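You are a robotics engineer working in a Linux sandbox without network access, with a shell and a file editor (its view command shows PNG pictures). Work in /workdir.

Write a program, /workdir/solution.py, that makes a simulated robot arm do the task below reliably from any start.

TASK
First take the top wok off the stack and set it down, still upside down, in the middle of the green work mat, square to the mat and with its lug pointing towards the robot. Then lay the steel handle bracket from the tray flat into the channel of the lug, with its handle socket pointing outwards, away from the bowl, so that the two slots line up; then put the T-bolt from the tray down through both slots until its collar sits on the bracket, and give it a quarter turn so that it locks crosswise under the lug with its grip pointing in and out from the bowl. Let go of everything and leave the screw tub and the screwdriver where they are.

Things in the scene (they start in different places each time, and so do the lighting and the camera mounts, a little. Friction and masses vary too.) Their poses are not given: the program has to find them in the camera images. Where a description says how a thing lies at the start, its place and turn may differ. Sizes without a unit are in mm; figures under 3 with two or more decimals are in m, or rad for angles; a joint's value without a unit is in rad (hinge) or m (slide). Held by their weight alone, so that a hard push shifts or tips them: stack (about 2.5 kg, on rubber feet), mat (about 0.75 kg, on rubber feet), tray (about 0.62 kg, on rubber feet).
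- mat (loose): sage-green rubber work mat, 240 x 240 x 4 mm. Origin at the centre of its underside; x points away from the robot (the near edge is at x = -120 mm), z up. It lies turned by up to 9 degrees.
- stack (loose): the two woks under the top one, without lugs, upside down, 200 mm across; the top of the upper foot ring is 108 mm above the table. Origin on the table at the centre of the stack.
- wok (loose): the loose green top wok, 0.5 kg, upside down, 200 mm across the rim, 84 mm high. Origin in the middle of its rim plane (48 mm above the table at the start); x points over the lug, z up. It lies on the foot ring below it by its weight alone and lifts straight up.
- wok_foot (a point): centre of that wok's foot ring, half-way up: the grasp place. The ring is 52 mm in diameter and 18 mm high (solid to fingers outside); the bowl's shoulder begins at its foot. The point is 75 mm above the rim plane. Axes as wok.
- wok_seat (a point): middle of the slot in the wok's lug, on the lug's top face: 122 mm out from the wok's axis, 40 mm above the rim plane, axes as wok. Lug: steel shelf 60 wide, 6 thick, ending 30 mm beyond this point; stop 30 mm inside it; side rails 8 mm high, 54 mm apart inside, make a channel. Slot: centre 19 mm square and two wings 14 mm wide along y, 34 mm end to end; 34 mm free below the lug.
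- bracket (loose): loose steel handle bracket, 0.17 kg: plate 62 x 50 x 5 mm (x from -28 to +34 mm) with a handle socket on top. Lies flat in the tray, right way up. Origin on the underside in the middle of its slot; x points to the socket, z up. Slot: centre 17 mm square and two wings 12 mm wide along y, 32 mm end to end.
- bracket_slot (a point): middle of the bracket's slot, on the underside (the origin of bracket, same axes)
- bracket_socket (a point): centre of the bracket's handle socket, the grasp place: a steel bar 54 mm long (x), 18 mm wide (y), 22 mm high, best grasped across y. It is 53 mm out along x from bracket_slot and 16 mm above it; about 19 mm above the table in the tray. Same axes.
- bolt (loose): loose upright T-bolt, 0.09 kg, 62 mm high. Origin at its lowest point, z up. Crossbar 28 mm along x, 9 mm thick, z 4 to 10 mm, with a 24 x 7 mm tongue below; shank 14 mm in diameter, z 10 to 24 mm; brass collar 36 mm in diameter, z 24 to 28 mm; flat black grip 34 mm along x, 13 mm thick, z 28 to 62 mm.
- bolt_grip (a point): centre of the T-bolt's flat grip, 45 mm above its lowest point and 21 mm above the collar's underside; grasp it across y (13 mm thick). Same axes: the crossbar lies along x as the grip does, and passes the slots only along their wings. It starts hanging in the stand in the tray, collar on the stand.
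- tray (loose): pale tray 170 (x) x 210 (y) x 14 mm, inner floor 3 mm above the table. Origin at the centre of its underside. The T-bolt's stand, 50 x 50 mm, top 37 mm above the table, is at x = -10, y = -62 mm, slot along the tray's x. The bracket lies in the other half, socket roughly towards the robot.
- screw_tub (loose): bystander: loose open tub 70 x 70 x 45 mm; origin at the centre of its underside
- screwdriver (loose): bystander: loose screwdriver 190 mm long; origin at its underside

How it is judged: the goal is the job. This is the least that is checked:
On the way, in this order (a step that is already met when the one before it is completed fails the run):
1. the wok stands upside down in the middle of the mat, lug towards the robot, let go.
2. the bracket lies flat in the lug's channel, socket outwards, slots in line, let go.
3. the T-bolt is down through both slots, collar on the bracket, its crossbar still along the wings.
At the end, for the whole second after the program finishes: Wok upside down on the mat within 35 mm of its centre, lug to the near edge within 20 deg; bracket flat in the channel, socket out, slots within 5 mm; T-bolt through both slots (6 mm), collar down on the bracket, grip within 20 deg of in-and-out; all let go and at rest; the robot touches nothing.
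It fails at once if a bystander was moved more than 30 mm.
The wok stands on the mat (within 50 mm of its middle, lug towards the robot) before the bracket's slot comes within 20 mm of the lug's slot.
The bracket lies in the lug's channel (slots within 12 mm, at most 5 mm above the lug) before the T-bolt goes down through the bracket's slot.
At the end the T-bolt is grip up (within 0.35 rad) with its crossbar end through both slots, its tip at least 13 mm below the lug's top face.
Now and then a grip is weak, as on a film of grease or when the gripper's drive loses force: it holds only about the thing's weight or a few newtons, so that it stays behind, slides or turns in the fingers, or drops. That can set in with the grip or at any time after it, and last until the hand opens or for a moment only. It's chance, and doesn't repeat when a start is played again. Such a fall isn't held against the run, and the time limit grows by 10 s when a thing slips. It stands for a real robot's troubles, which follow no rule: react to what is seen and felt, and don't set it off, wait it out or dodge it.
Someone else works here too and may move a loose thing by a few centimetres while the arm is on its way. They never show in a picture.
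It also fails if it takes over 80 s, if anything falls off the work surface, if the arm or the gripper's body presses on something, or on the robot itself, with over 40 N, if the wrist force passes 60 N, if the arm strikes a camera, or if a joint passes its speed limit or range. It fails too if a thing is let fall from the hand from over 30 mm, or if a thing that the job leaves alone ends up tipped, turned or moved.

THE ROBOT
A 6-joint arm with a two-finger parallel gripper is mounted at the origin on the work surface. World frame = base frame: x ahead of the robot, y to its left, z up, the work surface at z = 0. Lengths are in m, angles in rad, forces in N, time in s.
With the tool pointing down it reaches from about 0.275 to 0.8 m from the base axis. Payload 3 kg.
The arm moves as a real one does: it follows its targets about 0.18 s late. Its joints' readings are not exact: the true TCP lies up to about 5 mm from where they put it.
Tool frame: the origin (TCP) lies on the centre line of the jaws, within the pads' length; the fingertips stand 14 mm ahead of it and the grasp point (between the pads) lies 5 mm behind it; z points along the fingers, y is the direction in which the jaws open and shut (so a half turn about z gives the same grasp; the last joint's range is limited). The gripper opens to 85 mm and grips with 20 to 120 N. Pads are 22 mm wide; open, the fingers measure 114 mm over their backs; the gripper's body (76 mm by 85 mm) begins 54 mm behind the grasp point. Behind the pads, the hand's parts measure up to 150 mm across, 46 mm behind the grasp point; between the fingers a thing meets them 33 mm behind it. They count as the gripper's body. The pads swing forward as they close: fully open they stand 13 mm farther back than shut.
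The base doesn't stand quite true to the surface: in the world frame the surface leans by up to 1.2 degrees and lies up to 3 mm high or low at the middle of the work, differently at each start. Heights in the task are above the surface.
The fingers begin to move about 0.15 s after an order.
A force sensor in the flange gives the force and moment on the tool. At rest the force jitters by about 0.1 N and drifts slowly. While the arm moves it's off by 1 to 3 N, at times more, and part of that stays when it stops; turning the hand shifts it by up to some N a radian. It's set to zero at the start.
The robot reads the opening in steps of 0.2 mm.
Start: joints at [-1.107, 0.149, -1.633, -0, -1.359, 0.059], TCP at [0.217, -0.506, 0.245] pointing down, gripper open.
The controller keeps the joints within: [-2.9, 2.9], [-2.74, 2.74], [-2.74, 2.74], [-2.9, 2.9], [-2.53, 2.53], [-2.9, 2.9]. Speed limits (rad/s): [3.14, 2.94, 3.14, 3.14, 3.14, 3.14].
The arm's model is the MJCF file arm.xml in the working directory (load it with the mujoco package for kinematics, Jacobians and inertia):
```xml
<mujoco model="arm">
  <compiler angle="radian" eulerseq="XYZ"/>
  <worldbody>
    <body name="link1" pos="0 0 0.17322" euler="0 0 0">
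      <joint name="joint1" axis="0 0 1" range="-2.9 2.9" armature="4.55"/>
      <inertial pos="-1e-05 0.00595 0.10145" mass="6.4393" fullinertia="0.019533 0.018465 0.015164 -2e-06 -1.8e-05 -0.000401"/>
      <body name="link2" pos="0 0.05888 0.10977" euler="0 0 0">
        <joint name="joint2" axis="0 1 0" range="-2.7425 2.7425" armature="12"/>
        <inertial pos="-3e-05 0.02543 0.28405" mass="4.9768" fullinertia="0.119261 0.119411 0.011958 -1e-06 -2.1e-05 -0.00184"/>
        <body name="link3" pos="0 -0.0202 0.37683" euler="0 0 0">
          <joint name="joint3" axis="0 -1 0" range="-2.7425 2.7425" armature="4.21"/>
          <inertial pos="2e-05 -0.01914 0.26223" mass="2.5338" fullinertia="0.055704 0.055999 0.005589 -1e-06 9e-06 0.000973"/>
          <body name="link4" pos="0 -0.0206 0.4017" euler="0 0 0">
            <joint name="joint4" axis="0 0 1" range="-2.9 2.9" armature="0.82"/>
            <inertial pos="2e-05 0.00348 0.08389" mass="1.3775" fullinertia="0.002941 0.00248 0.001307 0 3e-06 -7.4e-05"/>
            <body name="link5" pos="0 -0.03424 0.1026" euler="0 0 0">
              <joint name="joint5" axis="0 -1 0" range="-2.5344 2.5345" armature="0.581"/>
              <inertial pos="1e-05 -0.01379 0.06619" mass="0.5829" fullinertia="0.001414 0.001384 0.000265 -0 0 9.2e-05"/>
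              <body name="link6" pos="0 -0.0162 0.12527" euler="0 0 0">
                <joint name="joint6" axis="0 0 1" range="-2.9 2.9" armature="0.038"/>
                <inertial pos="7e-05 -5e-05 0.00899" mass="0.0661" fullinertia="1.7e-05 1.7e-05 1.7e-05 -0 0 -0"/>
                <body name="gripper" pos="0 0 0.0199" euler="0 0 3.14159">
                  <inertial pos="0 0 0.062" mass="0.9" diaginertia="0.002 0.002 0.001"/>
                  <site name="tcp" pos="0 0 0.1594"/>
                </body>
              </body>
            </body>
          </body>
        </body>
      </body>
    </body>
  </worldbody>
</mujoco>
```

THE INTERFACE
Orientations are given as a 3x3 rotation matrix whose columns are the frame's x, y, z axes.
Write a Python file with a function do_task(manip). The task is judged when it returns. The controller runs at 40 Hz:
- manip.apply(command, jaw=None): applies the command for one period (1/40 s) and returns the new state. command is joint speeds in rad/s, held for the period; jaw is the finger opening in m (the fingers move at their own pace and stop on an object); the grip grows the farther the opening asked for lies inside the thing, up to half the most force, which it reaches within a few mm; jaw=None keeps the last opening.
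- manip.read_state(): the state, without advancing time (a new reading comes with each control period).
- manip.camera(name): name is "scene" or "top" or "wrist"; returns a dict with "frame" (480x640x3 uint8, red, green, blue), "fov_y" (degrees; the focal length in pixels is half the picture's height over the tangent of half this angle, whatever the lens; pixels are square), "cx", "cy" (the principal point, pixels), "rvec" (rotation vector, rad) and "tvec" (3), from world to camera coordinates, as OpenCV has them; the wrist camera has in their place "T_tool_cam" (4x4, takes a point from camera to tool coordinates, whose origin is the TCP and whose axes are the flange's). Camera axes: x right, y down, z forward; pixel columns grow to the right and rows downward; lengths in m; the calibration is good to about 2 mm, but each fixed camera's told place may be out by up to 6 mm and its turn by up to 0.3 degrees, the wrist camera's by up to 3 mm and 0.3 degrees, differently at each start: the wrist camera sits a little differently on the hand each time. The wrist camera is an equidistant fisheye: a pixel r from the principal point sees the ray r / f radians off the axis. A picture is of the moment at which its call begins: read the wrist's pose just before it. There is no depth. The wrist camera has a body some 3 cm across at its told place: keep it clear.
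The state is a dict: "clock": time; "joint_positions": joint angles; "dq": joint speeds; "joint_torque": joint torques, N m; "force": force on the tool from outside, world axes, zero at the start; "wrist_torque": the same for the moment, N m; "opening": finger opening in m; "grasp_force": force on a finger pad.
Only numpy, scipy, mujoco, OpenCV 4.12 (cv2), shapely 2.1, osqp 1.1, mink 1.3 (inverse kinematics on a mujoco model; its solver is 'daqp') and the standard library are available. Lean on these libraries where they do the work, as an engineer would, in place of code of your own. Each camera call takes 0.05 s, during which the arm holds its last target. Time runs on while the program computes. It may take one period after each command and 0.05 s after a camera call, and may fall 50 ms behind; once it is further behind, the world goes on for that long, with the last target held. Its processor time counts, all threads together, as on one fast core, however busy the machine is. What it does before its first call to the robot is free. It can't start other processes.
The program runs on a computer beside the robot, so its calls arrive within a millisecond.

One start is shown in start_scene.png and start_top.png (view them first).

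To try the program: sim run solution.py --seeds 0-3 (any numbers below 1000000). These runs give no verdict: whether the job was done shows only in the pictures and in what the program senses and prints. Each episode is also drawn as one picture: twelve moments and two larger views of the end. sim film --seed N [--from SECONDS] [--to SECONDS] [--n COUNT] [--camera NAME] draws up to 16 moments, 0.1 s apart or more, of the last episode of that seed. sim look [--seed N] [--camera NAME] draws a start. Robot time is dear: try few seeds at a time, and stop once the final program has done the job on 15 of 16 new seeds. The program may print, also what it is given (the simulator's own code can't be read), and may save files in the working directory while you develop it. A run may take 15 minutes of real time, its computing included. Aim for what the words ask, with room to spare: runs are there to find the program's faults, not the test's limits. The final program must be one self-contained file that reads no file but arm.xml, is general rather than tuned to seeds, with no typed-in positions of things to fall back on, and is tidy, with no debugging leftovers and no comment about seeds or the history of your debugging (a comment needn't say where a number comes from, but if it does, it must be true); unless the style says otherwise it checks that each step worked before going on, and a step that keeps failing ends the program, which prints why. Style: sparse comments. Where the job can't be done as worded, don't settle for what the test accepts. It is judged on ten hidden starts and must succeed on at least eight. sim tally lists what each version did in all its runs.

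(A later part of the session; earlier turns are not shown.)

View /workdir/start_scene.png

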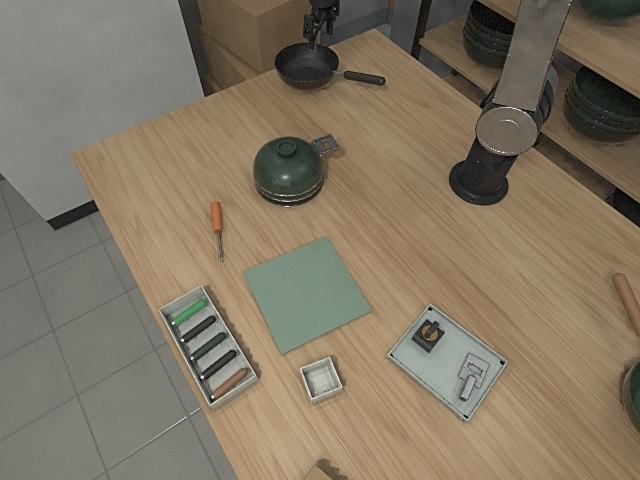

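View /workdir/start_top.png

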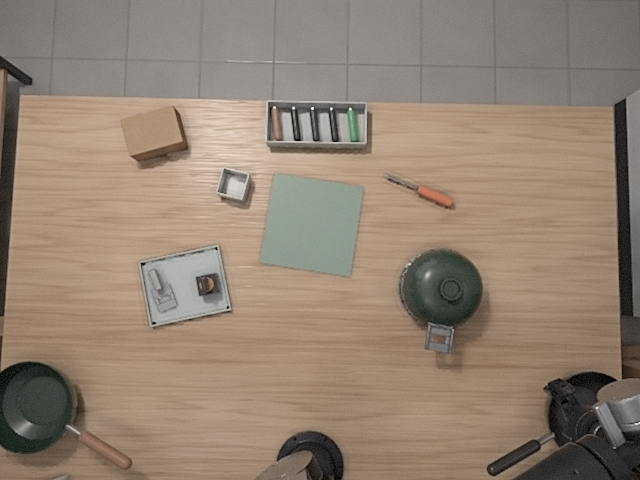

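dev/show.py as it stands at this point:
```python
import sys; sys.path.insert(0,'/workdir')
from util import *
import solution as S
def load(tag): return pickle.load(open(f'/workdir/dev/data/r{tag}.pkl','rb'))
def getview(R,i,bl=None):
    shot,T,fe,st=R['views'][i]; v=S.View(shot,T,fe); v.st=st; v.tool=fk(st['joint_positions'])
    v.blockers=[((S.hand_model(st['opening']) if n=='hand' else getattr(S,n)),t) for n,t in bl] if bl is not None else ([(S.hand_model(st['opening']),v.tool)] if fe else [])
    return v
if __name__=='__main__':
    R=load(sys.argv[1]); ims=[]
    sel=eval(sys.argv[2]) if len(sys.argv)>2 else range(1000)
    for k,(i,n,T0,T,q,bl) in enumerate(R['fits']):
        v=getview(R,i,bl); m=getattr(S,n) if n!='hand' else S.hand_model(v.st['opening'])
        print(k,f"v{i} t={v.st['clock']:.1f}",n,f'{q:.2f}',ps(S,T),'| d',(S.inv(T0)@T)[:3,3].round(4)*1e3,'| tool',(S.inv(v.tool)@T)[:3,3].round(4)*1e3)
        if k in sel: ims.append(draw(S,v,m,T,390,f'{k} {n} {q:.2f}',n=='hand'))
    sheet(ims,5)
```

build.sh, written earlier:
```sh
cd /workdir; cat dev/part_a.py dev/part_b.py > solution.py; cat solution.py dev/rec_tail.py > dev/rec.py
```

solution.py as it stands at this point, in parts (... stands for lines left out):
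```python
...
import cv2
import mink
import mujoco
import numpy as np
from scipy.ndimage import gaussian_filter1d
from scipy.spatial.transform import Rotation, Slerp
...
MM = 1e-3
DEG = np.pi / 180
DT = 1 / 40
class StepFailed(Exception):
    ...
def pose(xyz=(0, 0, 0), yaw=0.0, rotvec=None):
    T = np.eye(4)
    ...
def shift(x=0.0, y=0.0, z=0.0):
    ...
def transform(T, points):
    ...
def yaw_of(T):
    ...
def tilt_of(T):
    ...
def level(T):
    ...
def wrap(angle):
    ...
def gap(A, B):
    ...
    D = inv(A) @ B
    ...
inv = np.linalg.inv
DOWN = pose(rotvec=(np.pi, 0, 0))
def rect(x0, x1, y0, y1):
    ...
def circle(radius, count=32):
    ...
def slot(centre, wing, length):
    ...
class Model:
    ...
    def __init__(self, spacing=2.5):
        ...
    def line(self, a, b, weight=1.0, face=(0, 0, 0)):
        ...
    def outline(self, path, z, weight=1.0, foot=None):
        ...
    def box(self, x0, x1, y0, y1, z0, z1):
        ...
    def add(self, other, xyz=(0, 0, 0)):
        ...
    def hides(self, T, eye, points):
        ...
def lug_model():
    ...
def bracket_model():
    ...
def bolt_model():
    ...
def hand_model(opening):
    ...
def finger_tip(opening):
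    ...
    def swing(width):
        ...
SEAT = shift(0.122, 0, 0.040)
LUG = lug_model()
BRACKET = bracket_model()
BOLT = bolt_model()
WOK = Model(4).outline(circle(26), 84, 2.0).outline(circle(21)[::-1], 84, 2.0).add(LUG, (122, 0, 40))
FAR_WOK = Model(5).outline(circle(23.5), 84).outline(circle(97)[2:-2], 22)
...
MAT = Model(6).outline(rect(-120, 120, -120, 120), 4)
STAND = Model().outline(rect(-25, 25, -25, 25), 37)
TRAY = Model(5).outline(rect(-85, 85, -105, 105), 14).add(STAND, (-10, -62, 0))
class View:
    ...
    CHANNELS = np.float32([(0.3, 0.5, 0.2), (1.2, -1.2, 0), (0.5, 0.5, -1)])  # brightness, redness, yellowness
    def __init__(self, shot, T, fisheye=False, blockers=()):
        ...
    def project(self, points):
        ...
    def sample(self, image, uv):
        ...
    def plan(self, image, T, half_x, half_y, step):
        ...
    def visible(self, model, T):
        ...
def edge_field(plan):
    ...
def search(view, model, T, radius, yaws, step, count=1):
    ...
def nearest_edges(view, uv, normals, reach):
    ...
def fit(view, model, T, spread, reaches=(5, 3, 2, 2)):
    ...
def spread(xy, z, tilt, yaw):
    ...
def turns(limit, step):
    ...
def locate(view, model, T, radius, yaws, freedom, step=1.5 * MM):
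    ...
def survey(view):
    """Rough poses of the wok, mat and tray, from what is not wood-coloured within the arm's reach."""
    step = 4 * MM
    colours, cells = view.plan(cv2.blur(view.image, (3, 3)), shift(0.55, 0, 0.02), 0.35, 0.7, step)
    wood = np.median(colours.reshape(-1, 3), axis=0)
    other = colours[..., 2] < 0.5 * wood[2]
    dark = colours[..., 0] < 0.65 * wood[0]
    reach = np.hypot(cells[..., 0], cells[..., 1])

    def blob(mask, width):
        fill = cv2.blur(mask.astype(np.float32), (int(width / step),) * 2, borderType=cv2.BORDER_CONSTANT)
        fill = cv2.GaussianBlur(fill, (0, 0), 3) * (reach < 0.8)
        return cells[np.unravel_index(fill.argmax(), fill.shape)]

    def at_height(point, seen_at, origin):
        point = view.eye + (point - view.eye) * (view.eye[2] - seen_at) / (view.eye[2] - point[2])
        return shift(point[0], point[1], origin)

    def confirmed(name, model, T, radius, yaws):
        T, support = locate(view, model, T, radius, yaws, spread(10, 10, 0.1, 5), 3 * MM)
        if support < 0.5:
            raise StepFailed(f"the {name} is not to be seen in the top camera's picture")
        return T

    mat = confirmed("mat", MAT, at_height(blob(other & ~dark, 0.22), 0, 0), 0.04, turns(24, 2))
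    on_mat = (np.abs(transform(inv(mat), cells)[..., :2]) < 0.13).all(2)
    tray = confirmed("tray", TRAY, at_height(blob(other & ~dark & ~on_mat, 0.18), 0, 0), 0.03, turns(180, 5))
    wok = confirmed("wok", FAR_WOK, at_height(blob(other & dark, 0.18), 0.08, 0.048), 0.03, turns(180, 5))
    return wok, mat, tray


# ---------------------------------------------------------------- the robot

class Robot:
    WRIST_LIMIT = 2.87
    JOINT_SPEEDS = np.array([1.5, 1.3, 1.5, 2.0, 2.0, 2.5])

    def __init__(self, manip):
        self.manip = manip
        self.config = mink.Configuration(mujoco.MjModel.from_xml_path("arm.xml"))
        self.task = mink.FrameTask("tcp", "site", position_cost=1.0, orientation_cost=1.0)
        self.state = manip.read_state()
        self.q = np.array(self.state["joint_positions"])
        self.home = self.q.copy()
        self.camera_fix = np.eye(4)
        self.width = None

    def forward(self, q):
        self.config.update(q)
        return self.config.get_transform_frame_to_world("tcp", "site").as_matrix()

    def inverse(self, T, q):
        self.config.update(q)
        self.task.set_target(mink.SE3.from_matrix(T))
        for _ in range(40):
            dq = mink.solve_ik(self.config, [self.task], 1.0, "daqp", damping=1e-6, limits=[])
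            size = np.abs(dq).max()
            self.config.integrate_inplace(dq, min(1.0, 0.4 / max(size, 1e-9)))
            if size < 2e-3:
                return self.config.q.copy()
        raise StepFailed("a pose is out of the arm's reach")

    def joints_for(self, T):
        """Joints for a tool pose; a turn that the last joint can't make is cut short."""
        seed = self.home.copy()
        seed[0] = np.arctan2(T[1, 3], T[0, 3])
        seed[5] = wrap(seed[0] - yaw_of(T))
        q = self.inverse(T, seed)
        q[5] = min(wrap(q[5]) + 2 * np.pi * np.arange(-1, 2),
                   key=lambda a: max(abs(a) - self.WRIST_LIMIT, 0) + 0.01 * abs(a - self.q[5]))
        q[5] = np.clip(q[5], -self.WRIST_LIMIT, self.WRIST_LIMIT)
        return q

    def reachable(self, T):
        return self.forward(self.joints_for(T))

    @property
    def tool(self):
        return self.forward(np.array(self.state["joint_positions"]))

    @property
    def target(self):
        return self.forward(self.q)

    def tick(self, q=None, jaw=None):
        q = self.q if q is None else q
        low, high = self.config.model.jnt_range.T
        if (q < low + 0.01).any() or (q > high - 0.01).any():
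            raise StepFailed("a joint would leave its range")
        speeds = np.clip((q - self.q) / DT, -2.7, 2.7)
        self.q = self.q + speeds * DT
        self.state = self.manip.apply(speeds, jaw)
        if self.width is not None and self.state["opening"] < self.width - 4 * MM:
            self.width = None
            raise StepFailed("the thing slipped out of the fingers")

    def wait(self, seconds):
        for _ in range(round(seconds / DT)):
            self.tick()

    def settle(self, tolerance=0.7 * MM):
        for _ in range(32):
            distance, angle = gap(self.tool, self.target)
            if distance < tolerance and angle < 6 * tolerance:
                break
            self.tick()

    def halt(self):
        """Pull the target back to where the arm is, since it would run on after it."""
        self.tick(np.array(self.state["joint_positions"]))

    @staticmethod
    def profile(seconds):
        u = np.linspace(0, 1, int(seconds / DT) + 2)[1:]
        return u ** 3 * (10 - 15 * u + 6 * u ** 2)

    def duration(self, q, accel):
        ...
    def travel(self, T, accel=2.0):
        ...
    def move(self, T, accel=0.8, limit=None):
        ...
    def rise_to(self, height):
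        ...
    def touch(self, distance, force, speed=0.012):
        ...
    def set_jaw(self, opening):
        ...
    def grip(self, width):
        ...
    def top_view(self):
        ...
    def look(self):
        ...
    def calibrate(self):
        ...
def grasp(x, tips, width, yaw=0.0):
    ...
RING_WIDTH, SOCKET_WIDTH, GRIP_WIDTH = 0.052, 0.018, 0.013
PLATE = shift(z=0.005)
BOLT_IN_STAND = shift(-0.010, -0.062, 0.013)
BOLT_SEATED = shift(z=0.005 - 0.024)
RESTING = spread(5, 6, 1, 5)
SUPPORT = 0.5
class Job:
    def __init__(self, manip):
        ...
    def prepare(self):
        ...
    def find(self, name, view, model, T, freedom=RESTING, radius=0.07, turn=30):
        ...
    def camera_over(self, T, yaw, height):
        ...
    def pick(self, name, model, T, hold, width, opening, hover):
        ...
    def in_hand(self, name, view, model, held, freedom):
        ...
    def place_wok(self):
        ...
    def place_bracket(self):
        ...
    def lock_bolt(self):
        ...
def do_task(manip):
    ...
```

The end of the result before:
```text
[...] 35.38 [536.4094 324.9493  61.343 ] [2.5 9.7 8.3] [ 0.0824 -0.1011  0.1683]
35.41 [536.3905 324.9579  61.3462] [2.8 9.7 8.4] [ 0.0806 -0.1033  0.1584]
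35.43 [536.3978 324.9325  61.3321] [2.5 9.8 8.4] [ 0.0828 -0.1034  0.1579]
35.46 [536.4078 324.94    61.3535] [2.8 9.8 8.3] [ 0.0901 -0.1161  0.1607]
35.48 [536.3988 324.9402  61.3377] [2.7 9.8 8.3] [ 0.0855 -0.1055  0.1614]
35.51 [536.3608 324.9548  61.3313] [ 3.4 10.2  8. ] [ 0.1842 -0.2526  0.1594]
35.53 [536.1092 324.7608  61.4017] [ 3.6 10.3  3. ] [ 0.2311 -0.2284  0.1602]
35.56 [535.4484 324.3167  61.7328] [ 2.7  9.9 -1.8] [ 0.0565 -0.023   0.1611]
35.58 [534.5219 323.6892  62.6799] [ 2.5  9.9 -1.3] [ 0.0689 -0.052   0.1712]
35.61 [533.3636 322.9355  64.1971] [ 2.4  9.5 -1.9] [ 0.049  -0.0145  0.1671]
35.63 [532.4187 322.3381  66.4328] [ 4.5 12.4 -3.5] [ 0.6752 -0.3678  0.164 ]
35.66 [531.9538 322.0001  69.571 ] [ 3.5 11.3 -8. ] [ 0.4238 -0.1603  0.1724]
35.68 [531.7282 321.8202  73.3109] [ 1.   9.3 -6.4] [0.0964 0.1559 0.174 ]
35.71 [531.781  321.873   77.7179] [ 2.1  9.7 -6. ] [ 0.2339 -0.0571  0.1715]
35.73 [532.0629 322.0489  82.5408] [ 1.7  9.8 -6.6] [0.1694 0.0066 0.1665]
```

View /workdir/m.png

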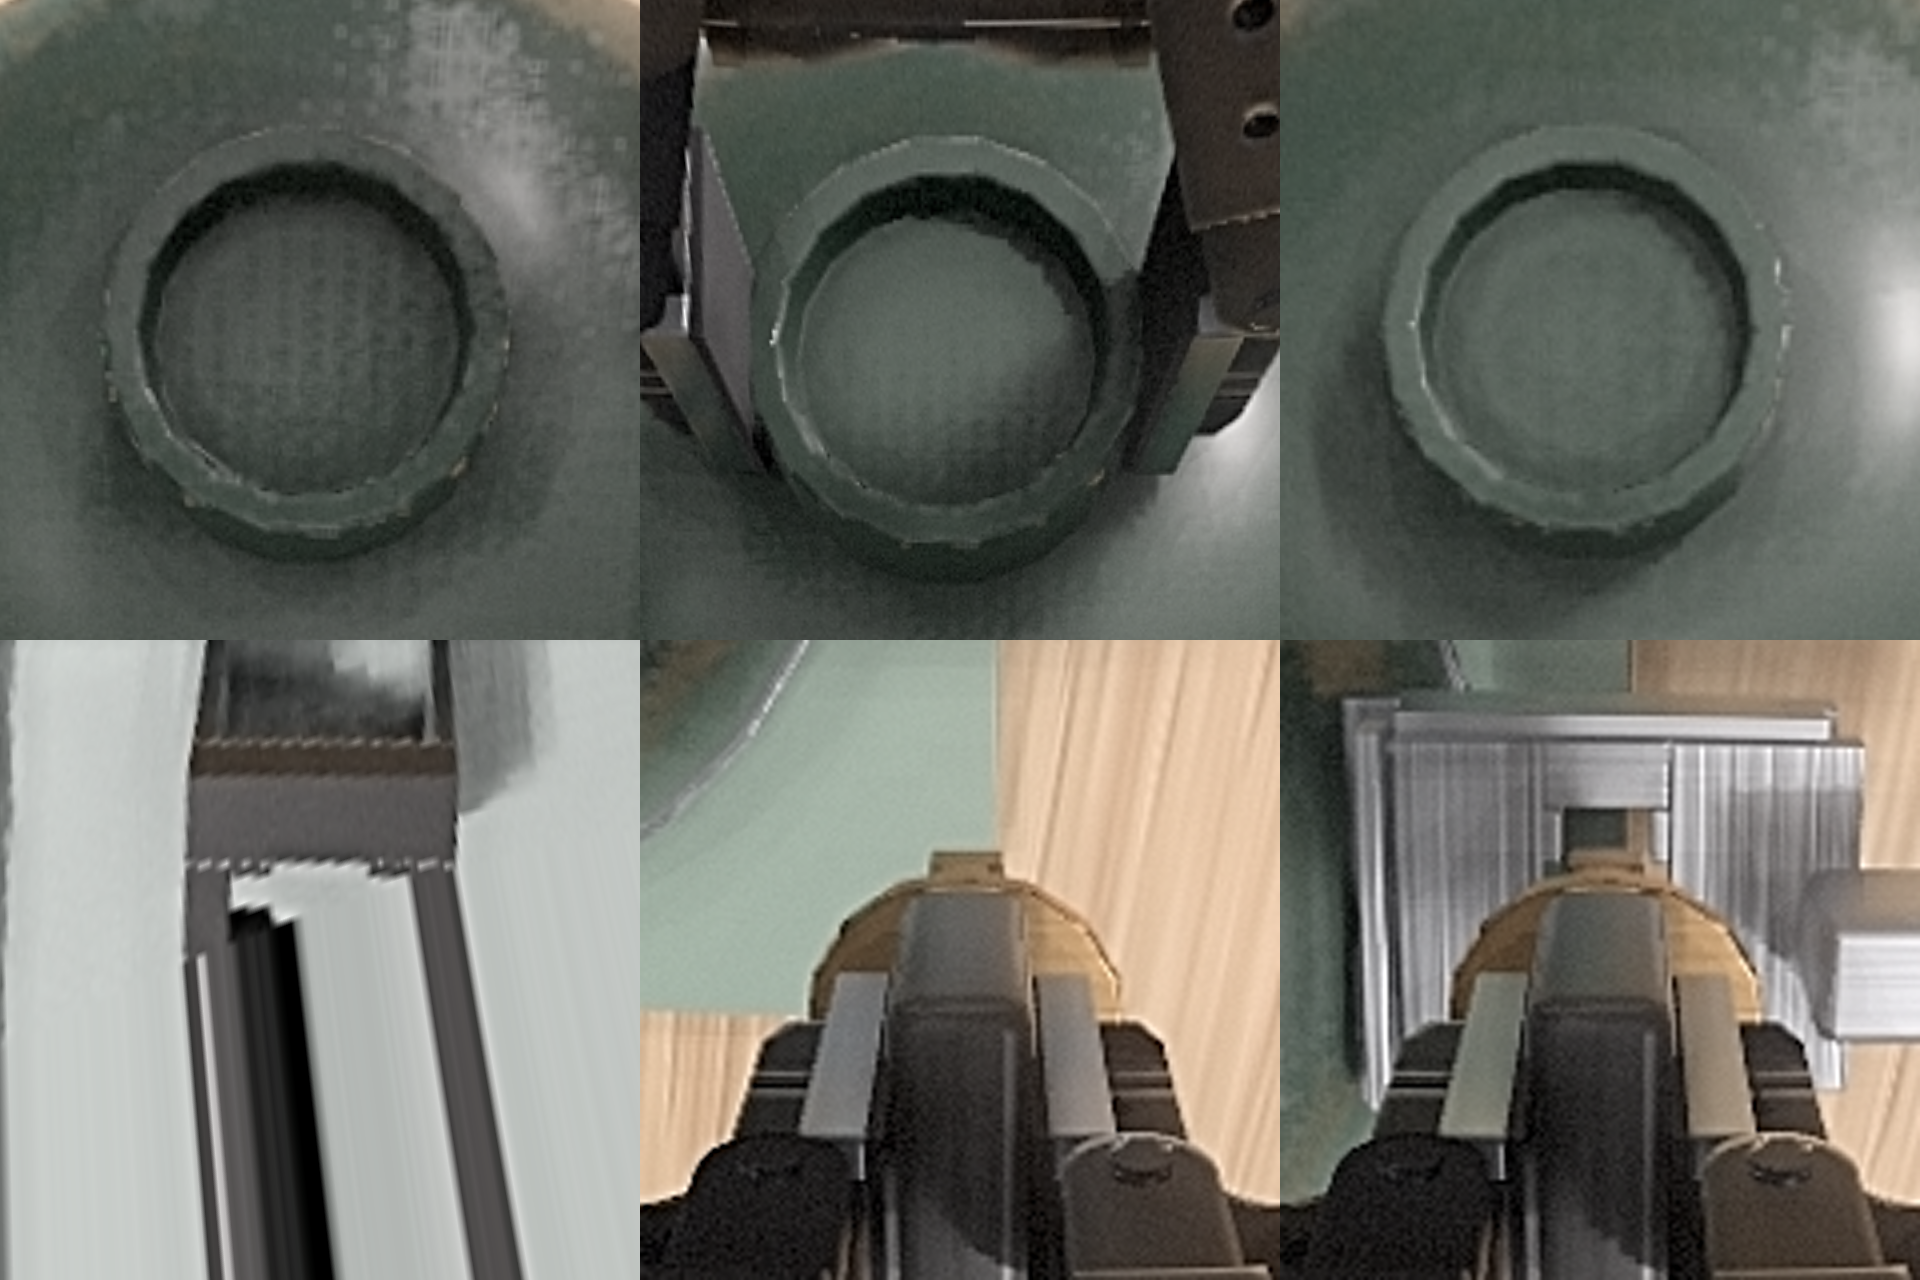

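```bash
cd /workdir/dev; cat > sid.py <<'E'
from show import *
from scipy.optimize import least_squares
from scipy.signal import lfilter
def series(R):
    q=R['states'][0][1]['joint_positions'].copy(); T=[];C=[];Q=[];F=[];TAU=[]
    for c,s,*_ in R['states']:
        q=q+c/40; T.append(s['clock']);C.append(q);Q.append(s['joint_positions']);TAU.append(s['joint_torque'])
    return map(np.array,(T,C,Q,TAU))
if __name__=='__main__':
    R=load(sys.argv[1]); T,C,Q,TAU=series(R)
    t=np.arange(0,T[-1],.005)
    Tc=np.c_[T-.025,T].ravel(); Cc=np.stack([np.r_[C[:1],C[:-1]],C],1).reshape(-1,6); Tc=np.maximum.accumulate(Tc+np.arange(len(Tc))*1e-9)
    im=np.full((6*250,1900,3),255,np.uint8)
    for j in (0,1,2,4,5):
        c=np.interp(t,Tc,Cc[:,j])
        def sim(p):
            y=np.interp(t-p[0],t,c)-c[0]
            for tau in p[1:3]:
                a=np.exp(-.005/abs(tau)); y=lfilter([1-a],[1,-a],y)
            return np.interp(T,t,y)+c[0]
        r=least_squares(lambda p:sim(p)-Q[:,j],[.08,.04,.06]); e=Q[:,j]-sim(r.x); print(j,r.x,r.x.sum(),e.std(),np.abs(e).max())
        v=np.gradient(sim(r.x))*40; sel=(T>float(sys.argv[2]))&(T<float(sys.argv[3])); X=(T[sel]-T[sel][0])/np.ptp(T[sel])*1900
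        cv2.line(im,(0,250*j+125),(1900,250*j+125),(200,)*3)
        cv2.polylines(im,[np.c_[X,250*j+125-e[sel]*1e4].astype(np.int32)],False,(0,0,200),1,cv2.LINE_AA)
        cv2.polylines(im,[np.c_[X,250*j+125-np.clip(v[sel],-.4,.4)*300].astype(np.int32)],False,(200,0,0),1,cv2.LINE_AA)
    cv2.imwrite('/workdir/m2.png',im)
E
python sid.py 7045 24 47
```

View /workdir/m2.png

```text
0 [0.0837 0.0002 0.1036] 0.18745353212041427 0.0022558424639559935 0.008851510151845265
1 [ 0.095  -0.      0.0911] 0.18600699486129033 0.0028494973001725655 0.010036295995866806
2 [0.0826 0.0001 0.1076] 0.190338701589287 0.0027003974480986773 0.0092194100633467
4 [0.0845 0.0001 0.1008] 0.18534564565995 0.002023768336612806 0.008810990015295506
5 [0.0298 0.0399 0.1084] 0.17818335336001134 0.0010908670343116537 0.0041910449220861285
```

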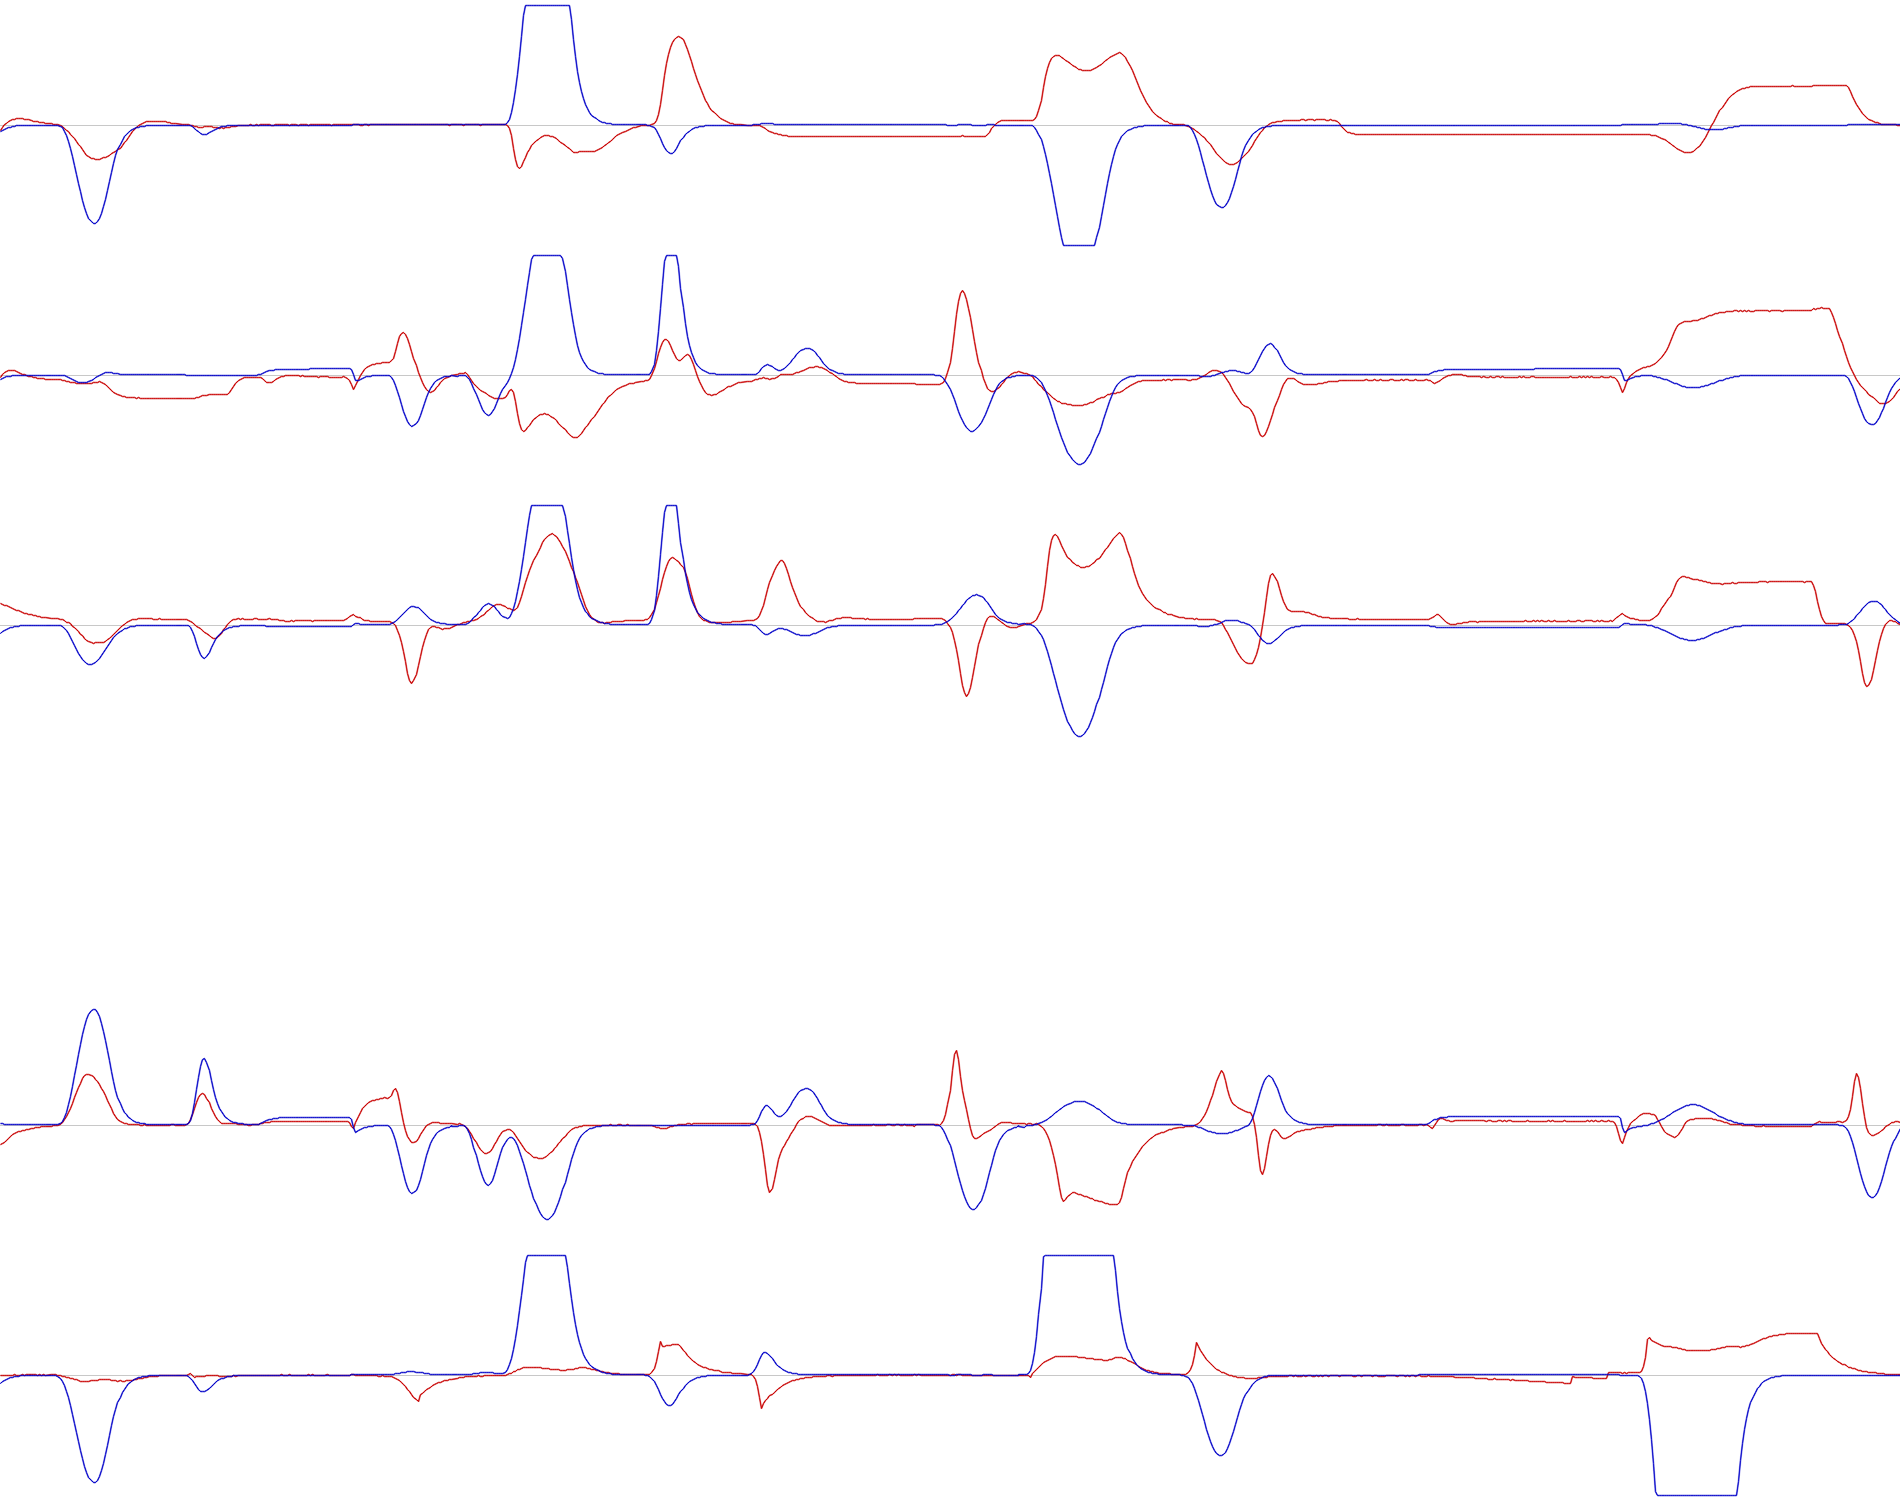

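```bash
cd /workdir/dev; cat > sid2.py <<'E'
from sid import *
R=load(sys.argv[1]); T,C,Q,TAU=series(R)
t=np.arange(0,T[-1],.005)
Tc=np.c_[T-.025,T].ravel(); Cc=np.stack([np.r_[C[:1],C[:-1]],C],1).reshape(-1,6); Tc=np.maximum.accumulate(Tc+np.arange(len(Tc))*1e-9)
def sim(c):
    y=np.interp(t-.03,t,c)-c[0]
    for tau in (.04,.108):
        a=np.exp(-.005/tau); y=lfilter([1-a],[1,-a],y)
    return np.interp(T,t,y)+c[0]
M=np.array([sim(np.interp(t,Tc,Cc[:,j])) for j in range(6)]).T
for a,b in eval(sys.argv[2]):
  print()
  for i in np.where((T>a)&(T<b))[0][::3]:
    print(round(T[i],2),'vcmd',((C[i]-C[i-1])*40).round(2),'e',((Q[i]-M[i])*1e3).round(1),'cart',((fk(Q[i])-fk(M[i]))[:3,3]*1e3).round(1),'z',round(fk(Q[i])[2,3]*1e3,1))
E
python sid2.py 7045 "[(35.3,36.4),(33,34.6),(43.8,46.3),(38.2,40.2)]"
```

```text

35.31 vcmd [ 0.   -0.02  0.01 -0.   -0.03  0.  ] e [-1.2 -0.9  0.7 -0.1  0.  -0. ] cart [ 0.9 -0.3  0.9] z 61.3
35.38 vcmd [ 0.   -0.09  0.03 -0.   -0.12  0.  ] e [-1.2 -0.6  0.5 -0.1  0.5 -0. ] cart [ 0.9 -0.3  0.6] z 61.3
35.46 vcmd [ 0.   -0.16  0.06 -0.   -0.22  0.  ] e [-1.2  1.5 -0.2 -0.1  3.3 -0. ] cart [ 0.9 -0.3 -1. ] z 61.4
35.53 vcmd [ 0.   -0.2   0.09 -0.   -0.29  0.  ] e [-1.2  6.6 -2.2 -0.1  9.5  0. ] cart [ 0.6 -0.5 -5.1] z 61.4
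35.61 vcmd [ 0.   -0.21  0.11 -0.   -0.32  0.  ] e [-1.1 11.1 -6.  -0.   8.2  0. ] cart [-2.2 -2.4 -9.6] z 64.2
35.68 vcmd [-0.   -0.18  0.11  0.   -0.3  -0.  ] e [-1.2 10.6 -8.6 -0.   5.2 -0. ] cart [ -3.9  -3.5 -10.4] z 73.3
35.76 vcmd [-0.   -0.13  0.09  0.   -0.22 -0.  ] e [-1.1  7.  -6.9 -0.   2.3 -0. ] cart [-3.2 -3.  -7.5] z 87.7
35.83 vcmd [-0.   -0.07  0.05  0.   -0.12 -0.  ] e [-1.1  2.7 -3.4 -0.   1.1 -0. ] cart [-1.2 -1.7 -3.2] z 103.2
35.91 vcmd [-0.   -0.02  0.01  0.   -0.03 -0.  ] e [-1.1 -0.5 -0.7 -0.1  0.3 -0. ] cart [ 0.2 -0.7 -0. ] z 115.9
35.98 vcmd [0. 0. 0. 0. 0. 0.] e [-0.4 -2.1  0.4 -0.1 -0.5 -0.1] cart [0.5 0.  1.5] z 124.1
36.06 vcmd [0. 0. 0. 0. 0. 0.] e [ 0.3 -2.2  0.4 -0.  -0.5 -0. ] cart [0.3 0.4 1.6] z 127.9
36.13 vcmd [0. 0. 0. 0. 0. 0.] e [ 0.4 -1.3  0.  -0.1 -0.2 -0. ] cart [0.  0.3 0.9] z 129.3
36.21 vcmd [0. 0. 0. 0. 0. 0.] e [ 0.4 -0.4 -0.3 -0.  -0.1 -0. ] cart [-0.2  0.2  0.1] z 129.5
36.28 vcmd [0. 0. 0. 0. 0. 0.] e [ 0.5  0.  -0.2 -0.   0.  -0. ] cart [-0.2  0.2 -0.1] z 129.8
36.38 vcmd [-0.   -0.   -0.   -0.    0.    0.01] e [ 0.5  0.   0.  -0.   0.  -0. ] cart [-0.1  0.3 -0. ] z 130.2

33.03 vcmd [ 0.    0.   -0.    0.    0.    0.01] e [-0.  -0.7  0.4 -0.1  0.1  0.1] cart [0.3 0.2 0.6] z 96.7
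33.11 vcmd [ 0.01  0.04 -0.04 -0.    0.09  0.12] e [-0.  -0.6  0.5 -0.1  0.  -0.1] cart [0.4 0.2 0.7] z 96.6
33.18 vcmd [ 0.01  0.04 -0.04 -0.    0.09  0.12] e [-0.1 -0.9  1.4 -0.1 -1.6 -2.3] cart [0.4 0.1 1.2] z 96.3
33.26 vcmd [ 0.    0.   -0.   -0.    0.    0.01] e [-0.5 -1.   3.3 -0.1 -5.5 -2.5] cart [ 0.4 -0.1  2.1] z 95.1
33.33 vcmd [-0.    0.01 -0.01  0.    0.02 -0.  ] e [-0.8 -0.5  5.1 -0.1 -6.6 -1.9] cart [0.9 0.  2.6] z 93.6
33.41 vcmd [-0.    0.04 -0.02  0.    0.06 -0.  ] e [-1.  -0.1  6.3 -0.1 -3.6 -1.4] cart [2.2 0.7 2.9] z 92.5
33.48 vcmd [ 0.    0.08 -0.03 -0.    0.11  0.  ] e [-1.1 -0.4  6.4 -0.1 -2.6 -0.9] cart [2.6 0.9 3.2] z 91.3
33.56 vcmd [ 0.    0.1  -0.04 -0.    0.14  0.  ] e [-1.1 -1.   4.8 -0.1 -2.1 -0.7] cart [2.1 0.5 2.8] z 88.4
33.63 vcmd [ 0.    0.1  -0.04 -0.    0.14  0.  ] e [-1.1 -1.1  3.2 -0.1 -1.5 -0.5] cart [1.6 0.2 2.2] z 84.0
33.71 vcmd [ 0.    0.08 -0.03 -0.    0.11  0.  ] e [-1.1 -0.9  2.1 -0.1 -0.8 -0.3] cart [ 1.3 -0.   1.5] z 78.6
33.78 vcmd [ 0.    0.05 -0.02 -0.    0.06  0.  ] e [-1.2 -0.3  1.3 -0.1 -0.3 -0.3] cart [ 1.  -0.2  0.8] z 72.8
33.86 vcmd [ 0.    0.01 -0.   -0.    0.02  0.  ] e [-1.2  0.4  0.7 -0.1  0.1 -0.2] cart [ 0.7 -0.4  0.1] z 67.7
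33.93 vcmd [0. 0. 0. 0. 0. 0.] e [-1.2  0.8  0.5 -0.1  0.3 -0.1] cart [ 0.5 -0.5 -0.3] z 64.0
34.01 vcmd [0. 0. 0. 0. 0. 0.] e [-1.2  0.8  0.4 -0.1  0.3 -0.1] cart [ 0.5 -0.6 -0.3] z 62.1
34.08 vcmd [0. 0. 0. 0. 0. 0.] e [-1.2  0.3  0.6 -0.1  0.1 -0.1] cart [ 0.6 -0.5  0.1] z 61.5
34.16 vcmd [0. 0. 0. 0. 0. 0.] e [-1.1 -0.2  0.7 -0.1  0.1 -0.1] cart [ 0.8 -0.4  0.4] z 61.4
34.23 vcmd [0. 0. 0. 0. 0. 0.] e [-1.1 -0.5  0.7 -0.1  0.  -0.1] cart [ 0.8 -0.3  0.7] z 61.4
34.31 vcmd [0. 0. 0. 0. 0. 0.] e [-1.2 -0.7  0.7 -0.1  0.  -0. ] cart [ 0.8 -0.4  0.7] z 61.3
34.38 vcmd [0. 0. 0. 0. 0. 0.] e [-1.2 -0.8  0.7 -0.1  0.  -0. ] cart [ 0.9 -0.4  0.8] z 61.3
34.46 vcmd [0. 0. 0. 0. 0. 0.] e [-1.1 -0.8  0.6 -0.1 -0.  -0. ] cart [ 0.8 -0.3  0.8] z 61.3
34.53 vcmd [0. 0. 0. 0. 0. 0.] e [-1.1 -0.8  0.6 -0.1 -0.  -0. ] cart [ 0.8 -0.3  0.8] z 61.2

43.81 vcmd [ 0.  -0.  -0.  -0.   0.  -0.1] e [-1.   0.6  0.5 -0.9  0.9  0.3] cart [ 0.5 -0.7 -0.1] z 73.4
43.88 vcmd [ 0.   -0.01 -0.01 -0.01  0.01 -0.4 ] e [-0.9  0.8  0.4 -0.9  1.1  1.8] cart [ 0.5 -0.7 -0.2] z 73.4
43.96 vcmd [ 0.01 -0.01 -0.02 -0.01  0.02 -0.82] e [-1.   1.   0.6 -0.7  0.9  3.5] cart [ 0.5 -0.7 -0.3] z 73.4
44.03 vcmd [ 0.01 -0.02 -0.03 -0.02  0.04 -1.29] e [-1.2  1.5  1.2 -0.4  0.3  3.1] cart [ 0.5 -0.7 -0.3] z 73.4
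44.11 vcmd [ 0.01 -0.03 -0.04 -0.02  0.05 -1.73] e [-1.5  2.4  2.4  0.3 -1.1  2.9] cart [ 0.6 -0.7 -0.3] z 73.4
44.18 vcmd [ 0.   -0.04 -0.05 -0.01  0.06 -2.1 ] e [-1.9  3.8  3.4  1.1 -1.6  2.8] cart [ 0.6 -0.7 -0.7] z 73.1
44.26 vcmd [-0.   -0.04 -0.06  0.    0.07 -2.35] e [-2.4  5.3  4.9  2.  -1.9  2.8] cart [ 1.  -0.6 -0.9] z 72.8
44.33 vcmd [-0.01 -0.04 -0.05  0.02  0.07 -2.47] e [-2.7  5.9  5.6  2.7 -1.1  2.7] cart [ 1.5 -0.6 -1. ] z 72.8
44.41 vcmd [-0.01 -0.04 -0.05  0.03  0.06 -2.43] e [-2.7  6.   5.5  2.8 -0.3  2.7] cart [ 1.7 -0.5 -1. ] z 72.8
44.48 vcmd [-0.02 -0.03 -0.04  0.04  0.05 -2.24] e [-2.3  6.   5.3  2.1 -0.1  2.8] cart [ 1.7 -0.5 -1.1] z 72.8
44.56 vcmd [-0.02 -0.03 -0.03  0.04  0.04 -1.91] e [-1.6  6.   5.   0.6  0.2  2.8] cart [ 1.7 -0.5 -1.2] z 72.8
44.63 vcmd [-0.02 -0.02 -0.02  0.03  0.03 -1.49] e [-0.6  6.   4.7 -1.5  0.3  2.9] cart [ 1.6 -0.5 -1.2] z 72.8
44.71 vcmd [-0.01 -0.01 -0.01  0.03  0.01 -1.01] e [ 0.5  6.1  4.5 -3.9  0.4  3. ] cart [ 1.6 -0.5 -1.3] z 72.8
44.78 vcmd [-0.01 -0.01 -0.    0.01  0.01 -0.55] e [ 1.6  6.2  4.3 -4.9  0.4  3.1] cart [ 1.5 -0.1 -1.3] z 72.8
44.86 vcmd [-0.   -0.   -0.    0.    0.   -0.19] e [ 2.5  6.2  4.3 -4.8  0.2  3.2] cart [ 1.4  0.4 -1.4] z 72.8
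44.93 vcmd [-0.   -0.   -0.    0.    0.   -0.01] e [ 3.1  6.2  4.3 -4.8  0.2  3.2] cart [ 1.3  0.7 -1.4] z 72.8
45.01 vcmd [0. 0. 0. 0. 0. 0.] e [ 3.5  6.3  4.2 -4.7  0.1  3.1] cart [ 1.2  0.9 -1.4] z 72.8
45.08 vcmd [0. 0. 0. 0. 0. 0.] e [ 3.7  6.3  4.2 -4.8 -0.   3. ] cart [ 1.2  1.  -1.5] z 72.7
45.16 vcmd [0. 0. 0. 0. 0. 0.] e [ 3.8  6.4  4.3 -4.8 -0.   3.2] cart [ 1.2  1.1 -1.4] z 72.8
45.23 vcmd [0. 0. 0. 0. 0. 0.] e [ 3.8  6.4  4.3 -4.8 -0.1  3.4] cart [ 1.2  1.1 -1.5] z 72.7
45.31 vcmd [0. 0. 0. 0. 0. 0.] e [ 3.8  6.4  4.3 -4.8 -0.1  3.7] cart [ 1.2  1.1 -1.4] z 72.8
45.38 vcmd [0. 0. 0. 0. 0. 0.] e [ 3.9  6.4  4.3 -4.8 -0.1  3.9] cart [ 1.2  1.1 -1.4] z 72.8
45.46 vcmd [0. 0. 0. 0. 0. 0.] e [ 3.9  6.4  4.3 -4.8 -0.1  4. ] cart [ 1.2  1.1 -1.5] z 72.7
45.53 vcmd [0. 0. 0. 0. 0. 0.] e [ 3.9  6.4  4.3 -4.8 -0.1  4.1] cart [ 1.2  1.1 -1.4] z 72.8
45.61 vcmd [0. 0. 0. 0. 0. 0.] e [ 3.8  6.4  4.3 -4.8 -0.1  4.1] cart [ 1.2  1.1 -1.4] z 72.8
45.68 vcmd [0. 0. 0. 0. 0. 0.] e [ 3.9  6.4  4.3 -4.8 -0.1  4.1] cart [ 1.2  1.1 -1.4] z 72.8
45.76 vcmd [0. 0. 0. 0. 0. 0.] e [ 3.9  6.4  4.4 -4.8 -0.1  4.2] cart [ 1.2  1.1 -1.4] z 72.8
45.83 vcmd [0. 0. 0. 0. 0. 0.] e [ 3.9  6.4  4.3 -4.8 -0.1  4.2] cart [ 1.2  1.1 -1.5] z 72.8
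45.91 vcmd [0. 0. 0. 0. 0. 0.] e [ 4.   6.7  4.  -4.6  0.   4.1] cart [ 0.9  1.2 -1.8] z 72.5
45.98 vcmd [0. 0. 0. 0. 0. 0.] e [ 3.9  6.6  1.5 -2.8  0.3  3.7] cart [-0.5  1.4 -2.9] z 71.3
46.06 vcmd [0. 0. 0. 0. 0. 0.] e [ 4.   6.7  0.2 -2.   0.2  2.6] cart [-1.3  1.5 -3.5] z 70.7
46.13 vcmd [0. 0. 0. 0. 0. 0.] e [ 3.9  6.2  0.1 -1.5  0.3  1.9] cart [-1.3  1.6 -3.3] z 70.9
46.21 vcmd [ 0.   -0.01  0.    0.   -0.02 -0.  ] e [ 3.9  4.5  0.1 -1.1  0.3  1.4] cart [-0.9  1.8 -2.4] z 71.8
46.28 vcmd [ 0.   -0.08  0.03  0.   -0.11 -0.  ] e [ 4.   2.7  0.  -0.8  0.5  1. ] cart [-0.5  1.9 -1.4] z 72.9

38.26 vcmd [-0. -0. -0. -0. -0. -0.] e [ 0.  -0.5  0.8 -0.  -0.3  0. ] cart [0.4 0.1 0.6] z 131.7
38.33 vcmd [-0.06 -0.   -0.   -0.01 -0.01 -0.06] e [ 0.  -0.5  0.7 -0.1 -0.2  0.1] cart [0.4 0.1 0.6] z 131.7
38.41 vcmd [-0.15 -0.01 -0.01 -0.01 -0.02 -0.15] e [ 0.3 -0.4  0.7  0.  -0.1  1.1] cart [0.3 0.3 0.5] z 131.7
38.48 vcmd [-0.24 -0.01 -0.01 -0.02 -0.03 -0.24] e [ 0.9 -0.2  0.7  0.4  0.4  2.9] cart [0.3 0.8 0.4] z 131.5
38.56 vcmd [-0.3   0.    0.   -0.03 -0.03 -0.3 ] e [1.6 0.1 0.6 0.9 1.3 1.8] cart [0.4 1.3 0.2] z 131.4
38.63 vcmd [-0.31  0.01  0.01 -0.03 -0.03 -0.31] e [ 1.7  0.4  0.5 -0.1  2.8  1.1] cart [0.8 1.2 0. ] z 131.3
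38.71 vcmd [-0.27  0.02  0.02 -0.03 -0.03 -0.27] e [ 1.   0.3  0.3 -0.2  4.7  0.6] cart [1.4 0.9 0. ] z 131.4
38.78 vcmd [-0.18  0.02  0.02 -0.02 -0.02 -0.18] e [-0.2 -0.3 -0.3 -0.2  5.5  0.3] cart [ 1.5  0.2 -0. ] z 131.5
38.86 vcmd [-0.09  0.01  0.01 -0.01 -0.01 -0.09] e [-1.6 -1.2 -1.4 -0.4  3.   0. ] cart [ 0.5 -0.9  0. ] z 131.6
38.93 vcmd [-0.01  0.    0.   -0.   -0.   -0.01] e [-2.8 -2.1 -2.5 -0.4  2.  -0.1] cart [-0.2 -1.7  0. ] z 131.7
39.01 vcmd [-0.    0.01 -0.01 -0.    0.02  0.  ] e [-3.3 -2.8 -3.4 -0.4  1.5 -0.2] cart [-0.6 -2.1  0. ] z 131.8
39.08 vcmd [-0.    0.07 -0.05 -0.    0.12  0.  ] e [-2.9 -3.4 -3.7 -0.2  0.9 -0.3] cart [-0.9 -1.8  0.2] z 131.8
39.16 vcmd [-0.    0.12 -0.08 -0.    0.2   0.  ] e [-1.9 -5.1 -3.  -0.1 -1.3 -0.3] cart [-1.  -1.2  1.5] z 131.8
39.23 vcmd [-0.    0.12 -0.07 -0.    0.2   0.  ] e [-0.9 -7.8 -0.3 -0.1 -6.9 -0.3] cart [-1.  -0.7  4.2] z 131.0
39.31 vcmd [-0.    0.08 -0.04 -0.    0.12  0.  ] e [-0.2 -7.5  3.8 -0.  -5.5 -0.2] cart [1.5 0.1 5.9] z 127.3
39.38 vcmd [-0.    0.01 -0.01 -0.    0.02  0.  ] e [ 0.2 -5.   5.8 -0.1 -1.9 -0.2] cart [3.3 0.6 5.4] z 121.0
39.46 vcmd [0. 0. 0. 0. 0. 0.] e [ 0.3 -2.   4.  -0.  -1.1 -0.1] cart [2.1 0.5 2.9] z 114.0
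39.53 vcmd [0. 0. 0. 0. 0. 0.] e [ 0.4 -0.2  2.   0.  -1.  -0.1] cart [0.8 0.4 1. ] z 109.5
39.61 vcmd [0. 0. 0. 0. 0. 0.] e [ 0.5  0.1  1.4  0.1 -0.7 -0.1] cart [0.5 0.4 0.6] z 107.7
39.68 vcmd [0. 0. 0. 0. 0. 0.] e [ 0.5 -0.4  1.4  0.1 -0.5 -0.1] cart [0.6 0.4 0.8] z 107.3
39.76 vcmd [0. 0. 0. 0. 0. 0.] e [ 0.5 -0.7  1.3  0.1 -0.4 -0.1] cart [0.7 0.4 1. ] z 107.1
39.83 vcmd [0. 0. 0. 0. 0. 0.] e [ 0.5 -0.9  1.1  0.1 -0.3 -0.1] cart [0.6 0.4 1. ] z 107.0
39.91 vcmd [0. 0. 0. 0. 0. 0.] e [ 0.5 -0.9  0.9  0.1 -0.2 -0.1] cart [0.5 0.4 0.9] z 106.8
39.98 vcmd [0. 0. 0. 0. 0. 0.] e [ 0.5 -0.8  0.8  0.1 -0.2 -0.1] cart [0.5 0.4 0.8] z 106.6
40.06 vcmd [0. 0. 0. 0. 0. 0.] e [ 0.5 -0.7  0.7  0.1 -0.1 -0.1] cart [0.4 0.4 0.7] z 106.5
40.13 vcmd [0. 0. 0. 0. 0. 0.] e [ 0.5 -0.6  0.7  0.1 -0.1 -0.1] cart [0.4 0.4 0.6] z 106.4
```

```bash
cd /workdir; python - <<'E'
s=open('dev/part_b.py').read()
a=s.index('    def tick('); b=s.index('    @staticmethod')
s=s[:a]+'''    def tick(self, q=None, jaw=None, steer=True):
        """One period towards q. Steering trims the command so that sticking joints keep up."""
        q = self.q if q is None else q
        low, high = self.config.model.jnt_range.T
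        if (q < low + 0.01).any() or (q > high - 0.01).any():
            raise StepFailed("a joint would leave its range")
        if steer:
            error = self.lagged[-1] - self.state["joint_positions"]
            self.wound = np.clip(self.wound + self.KI * DT * error, -0.006, 0.006)
            self.trim = self.wound + np.clip(self.KP * error, -0.012, 0.012)
        speeds = np.clip((q + self.trim - self.sent) / DT, -2.8, 2.8)
        self.sent = self.sent + speeds * DT
        self.state = self.manip.apply(speeds, jaw)
        self.follow(q)
        if self.width is not None and self.state["opening"] < self.width - 4 * MM:
            self.width = None
            raise StepFailed("the thing slipped out of the fingers")

    def follow(self, q):
        """Advance the model of how an ideal arm lags behind its targets."""
        periods = max(1, round((self.state["clock"] - self.clock) / DT))
        for _ in range(periods):
            source = self.q
            for stage, lag in zip(self.lagged, self.LAGS):
                stage += (source - stage) * DT / (lag + DT)
                source = stage
        self.q, self.clock = q, self.state["clock"]

    def wait(self, seconds):
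        for _ in range(round(seconds / DT)):
            self.tick(steer=False)

    def settle(self, tolerance=0.7 * MM):
        for _ in range(32):
            distance, angle = gap(self.tool, self.target)
            if distance < tolerance and angle < 6 * tolerance:
                break
            self.tick()

    def halt(self):
        """Pull the target back to where the arm is, since it would run on after it."""
        self.q = self.lagged[-1].copy()
        self.lagged[:] = self.q
        self.tick(steer=False)

'''+s[b:]
s=s.replace('''        self.home = self.q.copy()
''','''        self.home, self.sent = self.q.copy(), self.q.copy()
        self.lagged = np.tile(self.q, (len(self.LAGS), 1))
        self.trim, self.wound = np.zeros((2, 6))
        self.clock = self.state["clock"]
''').replace('''    WRIST_LIMIT = 2.87
''','''    WRIST_LIMIT = 2.86
    LAGS = (0.03, 0.035, 0.1)
    KP, KI = 1.2, 6.0
''')
open('dev/part_b.py','w').write(s)
E
sh dev/build.sh; cat solution.py > dev/e2.py; cat >> dev/e2.py <<'E'

def do_task(manip):
    np.set_printoptions(precision=2,suppress=True)
    r=Robot(manip); P=pose((.53,.32,.2),.3)@DOWN
    r.travel(P); r.settle()
    tick=r.tick; log=[]
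    def t2(*a,**k):
        tick(*a,**k); log.append(r.tool[:3,3]*1e3)
    r.tick=t2
    for kp,ki in ((0,0),(1.2,6),(2,10)):
        r.KP,r.KI=kp,ki; r.wound*=0
        log.clear(); r.move(shift(z=-.035)@P,.4); n=len(log); r.settle(.3*MM); L=np.array(log)-P[:3,3]*1e3; print(kp,ki,'down lat',np.hypot(*L[:,:2].T).max().round(2),'settle',len(log)-n,L[-1]); r.wait(.3)
        log.clear(); S0=r.target
        for k in range(60): r.tick(r.inverse(shift(z=min((k+1)*.02*DT,.025))@S0,r.q))
        L=np.array(log)-S0[:3,3]*1e3; print('  up20',np.hypot(*L[::4,:2].T),L[::8,2])
        log.clear(); r.move(shift(.001,.001)@P); n=len(log); r.settle(.2*MM); print('  nudge',len(log)-n,log[-1]-r.target[:3,3]*1e3)
        log.clear(); S0=r.target
        for k in range(30): r.tick(r.inverse(shift(z=-(k+1)*.015*DT)@S0,r.q))
        L=np.array(log)-S0[:3,3]*1e3; print('  down15',np.hypot(*L[::3,:2].T),L[::6,2])
        r.move(P); r.settle()
E
sim run dev/e2.py --seeds 2
```

```text
seed 2: ran (22.37 s)
  peaks (forces smoothed over 0.04 s; joint_speed as a share of its limit): {'wrist_N': 2.36, 'joint_speed': 0.46}
  printed:
    0 0 down lat 3.14 settle 32 [  0.3    0.18 -34.23]
      up20 [0.35 0.34 0.37 0.33 1.36 2.4  1.55 0.63 0.11 0.09 0.16 0.21 0.25 0.3
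     0.35] [ 0.75  0.77  0.77  4.21 12.1  17.25 21.54 24.97]
      nudge 32 [-0.03  0.56  0.61]
      down15 [0.61 0.68 0.69 0.69 0.67 0.85 1.95 2.6  2.14 1.61] [ 0.63  0.61  0.61  0.61 -1.18]
    1.2 6 down lat 3.4 settle 32 [ -1.06   1.16 -35.13]
      up20 [2.47 2.21 2.39 1.76 1.06 1.91 2.17 3.04 1.51 2.24 1.22 1.8  2.03 2.1
     2.02] [ 2.35  3.58  4.66  6.95 12.28 18.12 19.72 24.61]
      nudge 32 [-1.47  0.86 -0.63]
      down15 [1.45 1.05 1.18 1.28 1.27 0.72 1.31 0.37 0.71 0.9 ] [-0.66 -2.02 -3.1  -4.22 -7.01]
    2 10 down lat 6.52 settle 32 [  4.95   0.61 -28.37]
      up20 [13.34 12.09  2.72  9.43  3.69  6.29  6.24  2.28  7.76  2.27  5.59  5.49
      3.17  7.32  2.21] [-12.56   3.94  10.5   -0.3   22.35  13.94  16.61  32.17]
      nudge 32 [-0.66  2.4   2.06]
      down15 [2.37 1.07 1.99 1.78 2.04 4.11 4.35 1.45 4.13 5.55] [ -0.25  -7.16   0.55   1.51 -10.67]
seed 2 drawn, picture: /workdir/pics/film_3_2.png
1 run
```

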